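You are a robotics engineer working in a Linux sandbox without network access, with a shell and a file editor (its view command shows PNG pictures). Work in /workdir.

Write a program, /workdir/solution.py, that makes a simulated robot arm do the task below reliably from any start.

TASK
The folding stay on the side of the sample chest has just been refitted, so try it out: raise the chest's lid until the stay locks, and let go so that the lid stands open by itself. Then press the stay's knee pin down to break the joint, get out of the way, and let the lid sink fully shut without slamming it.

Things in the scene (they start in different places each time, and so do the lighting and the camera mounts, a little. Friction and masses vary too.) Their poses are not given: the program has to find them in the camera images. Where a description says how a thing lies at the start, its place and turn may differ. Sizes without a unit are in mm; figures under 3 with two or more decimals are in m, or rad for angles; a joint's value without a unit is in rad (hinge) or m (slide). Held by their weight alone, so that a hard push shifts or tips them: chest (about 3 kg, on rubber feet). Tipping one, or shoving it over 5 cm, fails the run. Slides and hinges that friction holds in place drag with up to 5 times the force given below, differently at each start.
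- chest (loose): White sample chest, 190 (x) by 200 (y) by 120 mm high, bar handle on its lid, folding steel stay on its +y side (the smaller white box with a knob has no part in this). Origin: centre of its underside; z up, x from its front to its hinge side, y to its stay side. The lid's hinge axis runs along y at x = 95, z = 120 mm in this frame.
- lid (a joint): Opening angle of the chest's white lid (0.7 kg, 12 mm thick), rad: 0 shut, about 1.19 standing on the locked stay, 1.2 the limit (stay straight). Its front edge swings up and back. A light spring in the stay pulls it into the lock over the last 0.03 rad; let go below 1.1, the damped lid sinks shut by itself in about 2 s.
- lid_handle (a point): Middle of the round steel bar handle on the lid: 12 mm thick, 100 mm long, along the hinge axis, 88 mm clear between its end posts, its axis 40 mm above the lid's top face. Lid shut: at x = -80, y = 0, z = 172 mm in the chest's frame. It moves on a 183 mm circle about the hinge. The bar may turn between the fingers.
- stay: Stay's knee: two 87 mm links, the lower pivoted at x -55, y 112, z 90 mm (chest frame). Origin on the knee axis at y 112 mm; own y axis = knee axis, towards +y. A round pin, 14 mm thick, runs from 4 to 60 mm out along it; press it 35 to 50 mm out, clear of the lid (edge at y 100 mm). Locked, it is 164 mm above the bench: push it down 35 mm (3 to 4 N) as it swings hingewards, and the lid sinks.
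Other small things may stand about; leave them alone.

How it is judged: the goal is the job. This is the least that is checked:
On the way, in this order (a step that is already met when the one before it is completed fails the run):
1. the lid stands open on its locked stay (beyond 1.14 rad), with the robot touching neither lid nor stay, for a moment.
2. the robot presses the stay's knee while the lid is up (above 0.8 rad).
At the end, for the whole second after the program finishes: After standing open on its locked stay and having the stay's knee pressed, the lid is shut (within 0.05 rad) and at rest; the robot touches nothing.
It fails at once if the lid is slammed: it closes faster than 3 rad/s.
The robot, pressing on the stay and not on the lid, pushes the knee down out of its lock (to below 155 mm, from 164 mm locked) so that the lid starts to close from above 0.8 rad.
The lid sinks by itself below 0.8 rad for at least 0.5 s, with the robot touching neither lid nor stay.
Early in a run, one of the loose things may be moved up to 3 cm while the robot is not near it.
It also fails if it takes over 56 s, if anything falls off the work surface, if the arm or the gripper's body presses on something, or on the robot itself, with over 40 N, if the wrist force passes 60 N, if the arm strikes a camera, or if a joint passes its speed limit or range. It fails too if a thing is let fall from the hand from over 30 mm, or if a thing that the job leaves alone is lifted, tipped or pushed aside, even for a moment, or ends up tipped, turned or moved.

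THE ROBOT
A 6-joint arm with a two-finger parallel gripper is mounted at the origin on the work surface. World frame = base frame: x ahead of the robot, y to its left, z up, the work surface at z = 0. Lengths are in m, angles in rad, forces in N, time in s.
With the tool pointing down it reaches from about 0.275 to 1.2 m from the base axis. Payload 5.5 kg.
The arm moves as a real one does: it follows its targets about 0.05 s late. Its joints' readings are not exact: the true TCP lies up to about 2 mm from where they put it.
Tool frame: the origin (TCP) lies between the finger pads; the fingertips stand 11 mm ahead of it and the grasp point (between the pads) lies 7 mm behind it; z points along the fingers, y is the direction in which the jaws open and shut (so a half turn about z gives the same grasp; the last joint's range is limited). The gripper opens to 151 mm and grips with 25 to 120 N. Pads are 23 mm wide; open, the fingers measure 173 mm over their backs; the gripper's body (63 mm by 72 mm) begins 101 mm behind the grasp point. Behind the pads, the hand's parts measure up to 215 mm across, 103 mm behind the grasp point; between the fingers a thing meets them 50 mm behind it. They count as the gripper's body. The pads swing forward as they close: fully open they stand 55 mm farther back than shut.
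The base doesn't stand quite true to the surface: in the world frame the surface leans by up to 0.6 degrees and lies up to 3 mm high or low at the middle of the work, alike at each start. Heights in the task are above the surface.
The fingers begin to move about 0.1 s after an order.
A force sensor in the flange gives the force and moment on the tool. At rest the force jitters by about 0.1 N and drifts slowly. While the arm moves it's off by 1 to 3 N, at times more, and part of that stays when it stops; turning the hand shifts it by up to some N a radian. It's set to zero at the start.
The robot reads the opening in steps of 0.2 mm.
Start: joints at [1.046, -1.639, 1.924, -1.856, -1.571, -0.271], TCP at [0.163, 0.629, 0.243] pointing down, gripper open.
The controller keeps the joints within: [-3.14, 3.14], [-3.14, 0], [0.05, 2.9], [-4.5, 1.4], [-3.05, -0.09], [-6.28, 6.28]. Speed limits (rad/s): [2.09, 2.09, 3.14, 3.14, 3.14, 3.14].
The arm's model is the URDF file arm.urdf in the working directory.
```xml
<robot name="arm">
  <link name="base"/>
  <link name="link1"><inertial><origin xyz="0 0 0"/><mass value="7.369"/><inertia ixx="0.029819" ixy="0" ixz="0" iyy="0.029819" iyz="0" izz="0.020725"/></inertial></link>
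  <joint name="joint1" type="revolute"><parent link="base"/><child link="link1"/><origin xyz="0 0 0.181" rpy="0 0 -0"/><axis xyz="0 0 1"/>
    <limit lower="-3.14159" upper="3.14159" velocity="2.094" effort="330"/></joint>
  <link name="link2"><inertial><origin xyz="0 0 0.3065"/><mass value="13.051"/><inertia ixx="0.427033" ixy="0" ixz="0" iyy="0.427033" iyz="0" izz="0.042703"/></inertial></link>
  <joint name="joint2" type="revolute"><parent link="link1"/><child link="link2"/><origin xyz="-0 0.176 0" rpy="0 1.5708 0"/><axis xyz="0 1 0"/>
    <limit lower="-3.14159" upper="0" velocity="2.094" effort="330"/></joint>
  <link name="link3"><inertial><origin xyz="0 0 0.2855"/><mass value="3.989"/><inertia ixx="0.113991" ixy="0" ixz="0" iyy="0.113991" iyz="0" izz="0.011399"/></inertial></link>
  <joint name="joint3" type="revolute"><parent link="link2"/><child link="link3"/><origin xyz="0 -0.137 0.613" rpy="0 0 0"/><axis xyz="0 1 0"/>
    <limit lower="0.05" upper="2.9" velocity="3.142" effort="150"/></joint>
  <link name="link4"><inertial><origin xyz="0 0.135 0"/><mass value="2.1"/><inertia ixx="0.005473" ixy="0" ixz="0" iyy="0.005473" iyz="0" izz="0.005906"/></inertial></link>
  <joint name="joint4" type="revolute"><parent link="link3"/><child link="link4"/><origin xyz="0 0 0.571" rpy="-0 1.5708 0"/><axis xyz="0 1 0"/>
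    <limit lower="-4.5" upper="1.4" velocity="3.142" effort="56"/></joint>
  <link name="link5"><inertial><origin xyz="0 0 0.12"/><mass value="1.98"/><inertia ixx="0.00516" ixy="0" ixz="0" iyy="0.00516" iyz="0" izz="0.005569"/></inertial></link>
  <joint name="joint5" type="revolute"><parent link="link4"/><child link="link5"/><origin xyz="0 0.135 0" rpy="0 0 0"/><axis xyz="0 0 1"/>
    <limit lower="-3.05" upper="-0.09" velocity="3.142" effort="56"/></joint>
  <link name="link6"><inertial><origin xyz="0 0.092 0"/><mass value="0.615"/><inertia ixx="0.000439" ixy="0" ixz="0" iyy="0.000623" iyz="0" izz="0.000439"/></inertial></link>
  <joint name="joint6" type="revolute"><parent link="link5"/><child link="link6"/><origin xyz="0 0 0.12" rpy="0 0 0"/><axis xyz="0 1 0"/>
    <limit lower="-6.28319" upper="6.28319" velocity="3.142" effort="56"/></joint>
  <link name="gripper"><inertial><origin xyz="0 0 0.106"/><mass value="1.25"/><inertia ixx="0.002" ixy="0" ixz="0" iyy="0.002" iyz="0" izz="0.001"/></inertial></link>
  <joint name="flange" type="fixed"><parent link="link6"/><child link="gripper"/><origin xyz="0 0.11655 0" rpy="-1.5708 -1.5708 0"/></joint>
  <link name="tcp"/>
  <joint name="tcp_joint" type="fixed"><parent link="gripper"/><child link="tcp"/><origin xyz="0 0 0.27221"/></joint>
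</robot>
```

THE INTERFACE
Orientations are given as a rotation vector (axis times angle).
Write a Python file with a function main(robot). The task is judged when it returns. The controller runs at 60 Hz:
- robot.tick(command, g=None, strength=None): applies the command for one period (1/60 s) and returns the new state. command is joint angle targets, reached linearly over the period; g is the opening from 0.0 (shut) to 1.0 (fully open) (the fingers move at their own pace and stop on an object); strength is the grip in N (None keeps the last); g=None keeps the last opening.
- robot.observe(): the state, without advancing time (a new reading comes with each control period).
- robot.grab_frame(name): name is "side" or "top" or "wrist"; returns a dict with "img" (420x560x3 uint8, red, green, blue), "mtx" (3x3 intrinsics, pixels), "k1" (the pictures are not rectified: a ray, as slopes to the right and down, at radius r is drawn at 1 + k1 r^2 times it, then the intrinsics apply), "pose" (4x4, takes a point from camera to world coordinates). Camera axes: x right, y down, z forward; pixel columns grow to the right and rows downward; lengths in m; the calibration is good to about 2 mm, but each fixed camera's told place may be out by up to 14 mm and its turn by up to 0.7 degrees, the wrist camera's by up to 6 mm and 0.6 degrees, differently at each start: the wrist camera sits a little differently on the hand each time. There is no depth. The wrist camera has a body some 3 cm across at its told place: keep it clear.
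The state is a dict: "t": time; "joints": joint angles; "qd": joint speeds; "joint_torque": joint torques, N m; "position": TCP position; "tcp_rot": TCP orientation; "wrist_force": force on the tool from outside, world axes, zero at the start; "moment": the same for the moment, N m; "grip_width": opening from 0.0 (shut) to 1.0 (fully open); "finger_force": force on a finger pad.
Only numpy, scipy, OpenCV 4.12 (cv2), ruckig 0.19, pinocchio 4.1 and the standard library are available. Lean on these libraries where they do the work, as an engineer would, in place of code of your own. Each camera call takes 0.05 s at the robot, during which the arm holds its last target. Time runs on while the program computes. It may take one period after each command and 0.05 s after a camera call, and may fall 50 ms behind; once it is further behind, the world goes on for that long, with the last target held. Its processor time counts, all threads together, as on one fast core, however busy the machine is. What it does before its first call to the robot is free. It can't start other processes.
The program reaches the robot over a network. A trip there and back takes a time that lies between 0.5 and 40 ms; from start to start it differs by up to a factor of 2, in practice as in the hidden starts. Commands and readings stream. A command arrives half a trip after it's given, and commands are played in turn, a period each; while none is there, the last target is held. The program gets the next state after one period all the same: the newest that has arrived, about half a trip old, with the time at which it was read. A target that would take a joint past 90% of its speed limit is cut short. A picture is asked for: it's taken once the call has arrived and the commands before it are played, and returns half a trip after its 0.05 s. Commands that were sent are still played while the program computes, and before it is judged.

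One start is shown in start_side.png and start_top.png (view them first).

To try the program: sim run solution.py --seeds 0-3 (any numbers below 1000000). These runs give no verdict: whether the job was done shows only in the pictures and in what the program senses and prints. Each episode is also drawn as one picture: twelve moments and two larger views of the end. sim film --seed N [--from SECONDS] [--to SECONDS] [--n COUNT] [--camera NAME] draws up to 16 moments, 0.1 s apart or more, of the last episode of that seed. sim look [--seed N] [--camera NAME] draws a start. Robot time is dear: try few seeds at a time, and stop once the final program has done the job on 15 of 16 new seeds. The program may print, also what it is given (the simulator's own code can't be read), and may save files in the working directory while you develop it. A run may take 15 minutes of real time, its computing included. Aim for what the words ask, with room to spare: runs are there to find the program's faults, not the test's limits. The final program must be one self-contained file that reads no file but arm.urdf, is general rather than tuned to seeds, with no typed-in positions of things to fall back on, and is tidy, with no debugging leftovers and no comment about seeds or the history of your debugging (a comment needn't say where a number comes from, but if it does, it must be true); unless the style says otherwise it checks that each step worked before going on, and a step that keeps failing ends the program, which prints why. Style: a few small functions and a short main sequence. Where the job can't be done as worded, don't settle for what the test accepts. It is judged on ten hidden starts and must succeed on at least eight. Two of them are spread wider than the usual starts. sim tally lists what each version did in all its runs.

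View /workdir/start_side.png

View /workdir/start_top.png

```bash
cd /workdir; ls -la; sim --help; sim run --help; sim look --help; sim film --help; nproc; python3 -V
```

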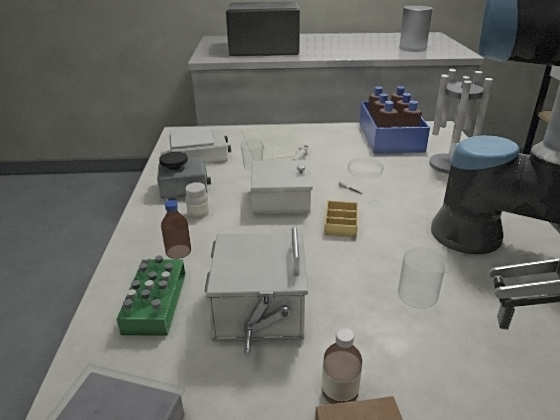

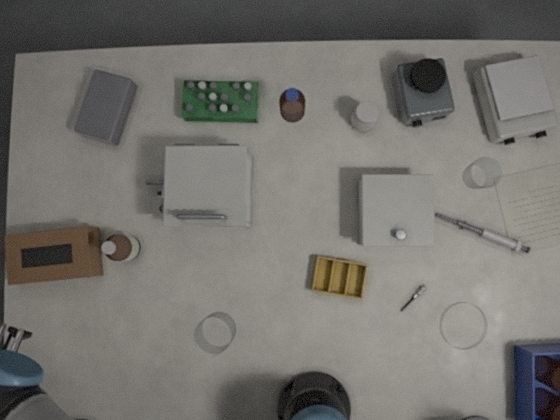

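```text
total 608
drwxr-xr-x  3 agent agent   4096 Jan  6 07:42 .
drwxr-xr-x 23 root  root    4096 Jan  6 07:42 ..
-rw-r--r--  1 agent agent   2863 Jan  1  1970 arm.urdf
drwxr-xr-x  2 agent agent   4096 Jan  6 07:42 pics
-rw-r--r--  1 agent agent 293091 Jan  1  1970 start_side.png
-rw-r--r--  1 agent agent 310477 Jan  1  1970 start_top.png
usage: sim [-h] {run,look,film,tally} ...

positional arguments:
  {run,look,film,tally}

options:
  -h, --help            show this help message and exit
usage: sim run [-h] [--seeds SEEDS] [--film] program

positional arguments:
  program

options:
  -h, --help     show this help message and exit
  --seeds SEEDS
  --film
usage: sim look [-h] [--seed SEED] [--camera CAMERA]

options:
  -h, --help       show this help message and exit
  --seed SEED
  --camera CAMERA
usage: sim film [-h] [--seed SEED] [--from START] [--to STOP] [--n N]
                [--camera CAMERA]

options:
  -h, --help       show this help message and exit
  --seed SEED
  --from START
  --to STOP
  --n N
  --camera CAMERA
4
Python 3.13.15
```

```bash
cd /workdir; for s in 1 2 3 4 5 6; do sim look --seed $s; done; sim look --seed 1 --camera wrist; ls -la pics; sim tally; python3 -c "import matplotlib; print('mpl')"
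```

```text
picture: /workdir/pics/look_1.png
picture: /workdir/pics/look_2.png
picture: /workdir/pics/look_3.png
picture: /workdir/pics/look_4.png
picture: /workdir/pics/look_5.png
picture: /workdir/pics/look_6.png
picture: /workdir/pics/look_7.png
total 2032
drwxr-xr-x 2 agent agent   4096 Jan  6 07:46 .
drwxr-xr-x 3 agent agent   4096 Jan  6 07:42 ..
-rw-r--r-- 1 agent agent 289934 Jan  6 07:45 look_1.png
-rw-r--r-- 1 agent agent 288578 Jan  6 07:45 look_2.png
-rw-r--r-- 1 agent agent 293112 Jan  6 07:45 look_3.png
-rw-r--r-- 1 agent agent 289072 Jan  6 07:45 look_4.png
-rw-r--r-- 1 agent agent 288020 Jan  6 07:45 look_5.png
-rw-r--r-- 1 agent agent 296446 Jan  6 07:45 look_6.png
-rw-r--r-- 1 agent agent 313486 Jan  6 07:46 look_7.png
no runs yet
Traceback (most recent call last):
  File "<string>", line 1, in <module>
    import matplotlib; print('mpl')
    ^^^^^^^^^^^^^^^^^
ModuleNotFoundError: No module named 'matplotlib'
```

```bash
cd /workdir; for s in 1 2 3 4 5 6; do sim look --seed $s --camera top; done; python3 -c "
import cv2,numpy as np
L=lambda r:[cv2.imread(f'pics/look_{i}.png') for i in r]
a=L(range(1,7));b=L(range(8,14))
cv2.imwrite('a.png',np.vstack([np.hstack(a[:3]),np.hstack(a[3:])]))
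cv2.imwrite('b.png',np.vstack([np.hstack(b[:3]),np.hstack(b[3:])]))"
```

View /workdir/a.png

View /workdir/b.png

View /workdir/pics/look_7.png

```text
picture: /workdir/pics/look_8.png
picture: /workdir/pics/look_9.png
picture: /workdir/pics/look_10.png
picture: /workdir/pics/look_11.png
picture: /workdir/pics/look_12.png
picture: /workdir/pics/look_13.png
```

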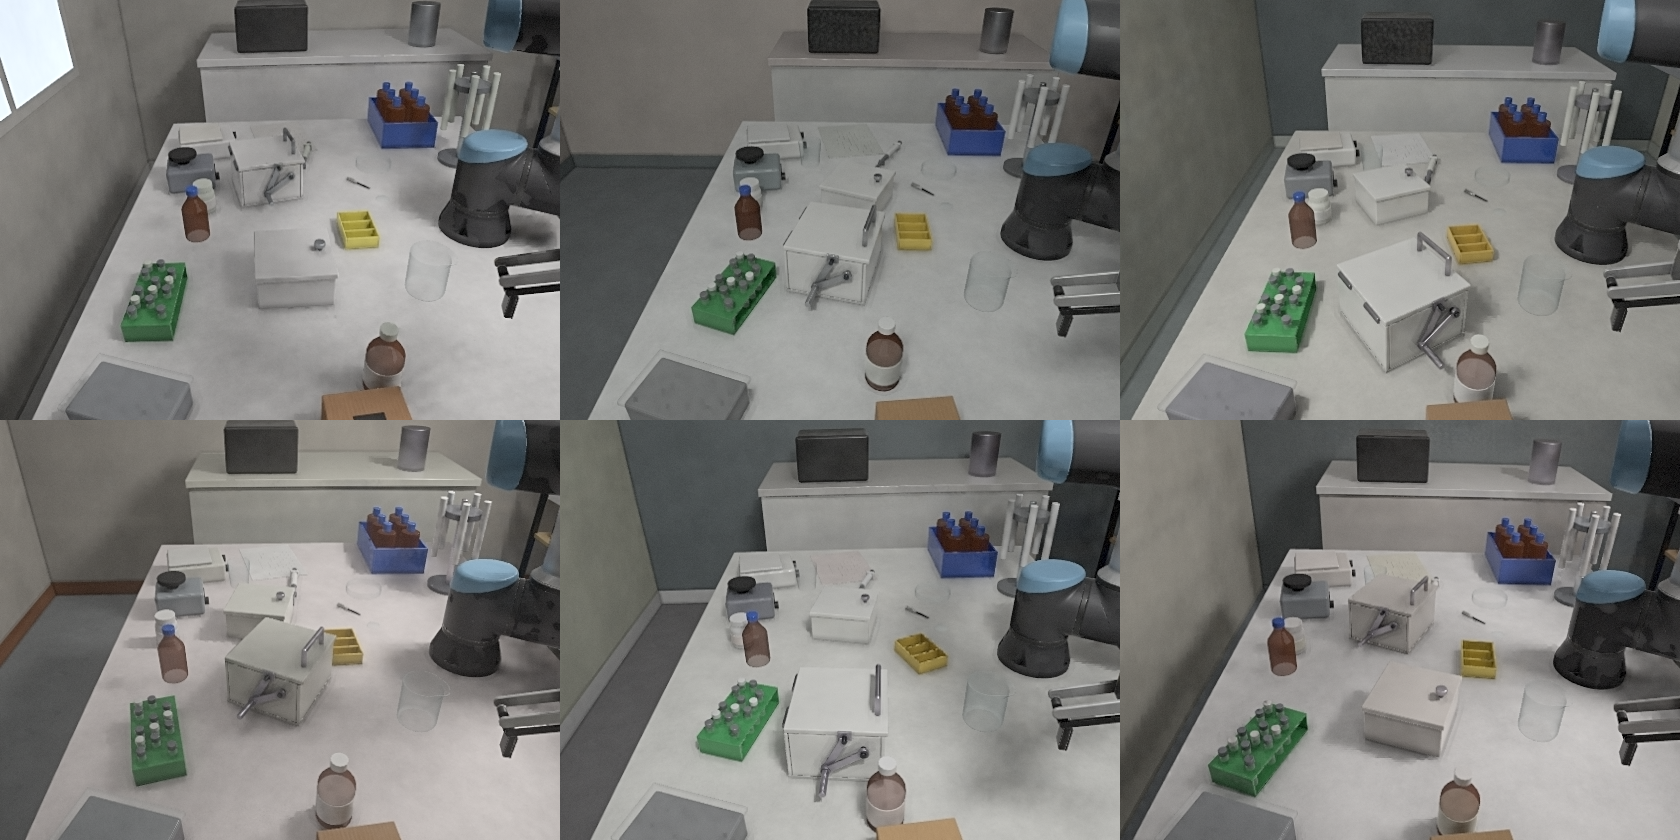

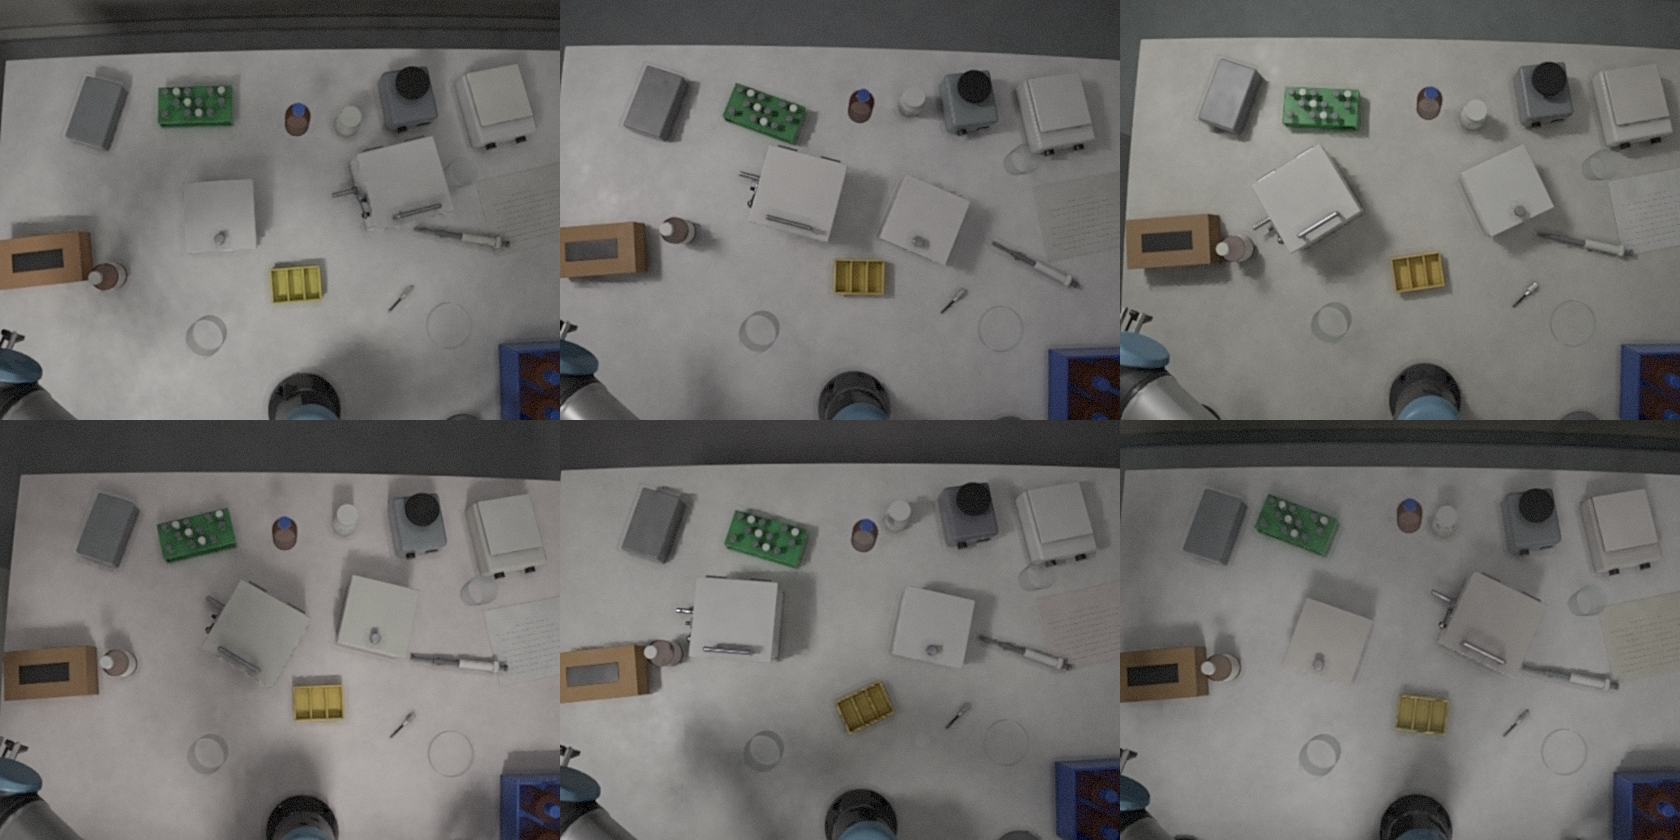

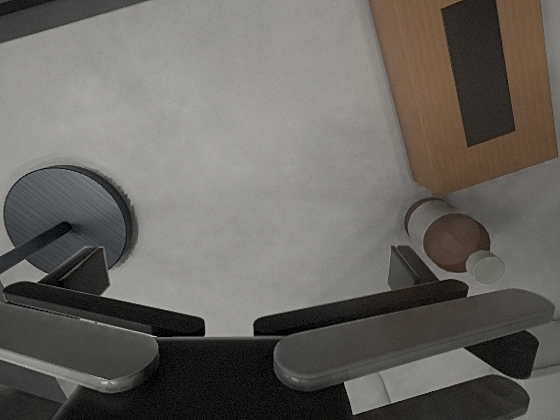

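```bash
cd /workdir; mkdir -p data dev; cat > dev/grab.py <<'E'
import numpy as np, pickle, time
def main(robot):
    np.set_printoptions(precision=4,suppress=True)
    s=robot.observe()
    d={n:robot.grab_frame(n) for n in("top","side","wrist")}
    d['s']=s
    print(s)
    for n in("top","side","wrist"): print(n,d[n]['mtx'],d[n]['k1'],d[n]['pose'],list(d[n]))
    pickle.dump(d,open(f'/workdir/data/g_{time.time_ns()}.pkl','wb'))
E
sim run dev/grab.py --seeds 1-1; ls data
```

```text
seed 1: ran (1.5 s)
  peaks (forces smoothed over 0.04 s; joint_speed as a share of its limit): {'wrist_N': 0.04, 'joint_speed': 0.0}
  printed:
    {'t': 0.0, 'joints': array([ 1.046 , -1.6387,  1.9242, -1.8563, -1.5708, -0.271 ]), 'qd': array([-0.0006,  0.0002, -0.0022,  0.0004,  0.0018,  0.0018]), 'joint_torque': array([ -0.0631, -39.9997, -47.2346,  -4.5933,   0.0618,   0.051 ]), 'position': array([0.1632, 0.6292, 0.243 ]), 'tcp_rot': array([-2.4847, -1.9224, -0.    ]), 'wrist_force': array([0., 0., 0.]), 'moment': array([0.0118, 0.0079, 0.0044]), 'finger_force': 0.0, 'grip_width': 0.9999867374005307}
    top [[476.1814   0.     280.2204]
     [  0.     476.1814 202.4356]
     [  0.       0.       1.    ]] -0.09930217586553447 [[-0.0201 -0.994   0.1073  0.3961]
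     [-0.9998  0.0203  0.      0.0679]
     [-0.0022 -0.1073 -0.9942  1.2772]
     [ 0.      0.      0.      1.    ]] ['img', 'mtx', 'k1', 'pose']
    side [[462.1243   0.     281.3282]
     [  0.     462.1243 205.9643]
     [  0.       0.       1.    ]] -0.04291800864895667 [[-0.9997  0.0239 -0.0104  0.5403]
     [ 0.0213  0.5181 -0.855   1.0431]
     [-0.015  -0.855  -0.5185  0.7203]
     [ 0.      0.      0.      1.    ]] ['img', 'mtx', 'k1', 'pose']
    wrist [[344.3799   0.     281.1748]
     [  0.     344.3799 208.9031]
     [  0.       0.       1.    ]] 0.019354205504741376 [[ 0.9682 -0.2382 -0.0771  0.1976]
     [-0.2503 -0.9193 -0.3037  0.7063]
     [ 0.0015  0.3133 -0.9496  0.4553]
     [ 0.      0.      0.      1.    ]] ['img', 'mtx', 'k1', 'pose']
1 run
g_1799221597172297685.pkl
```

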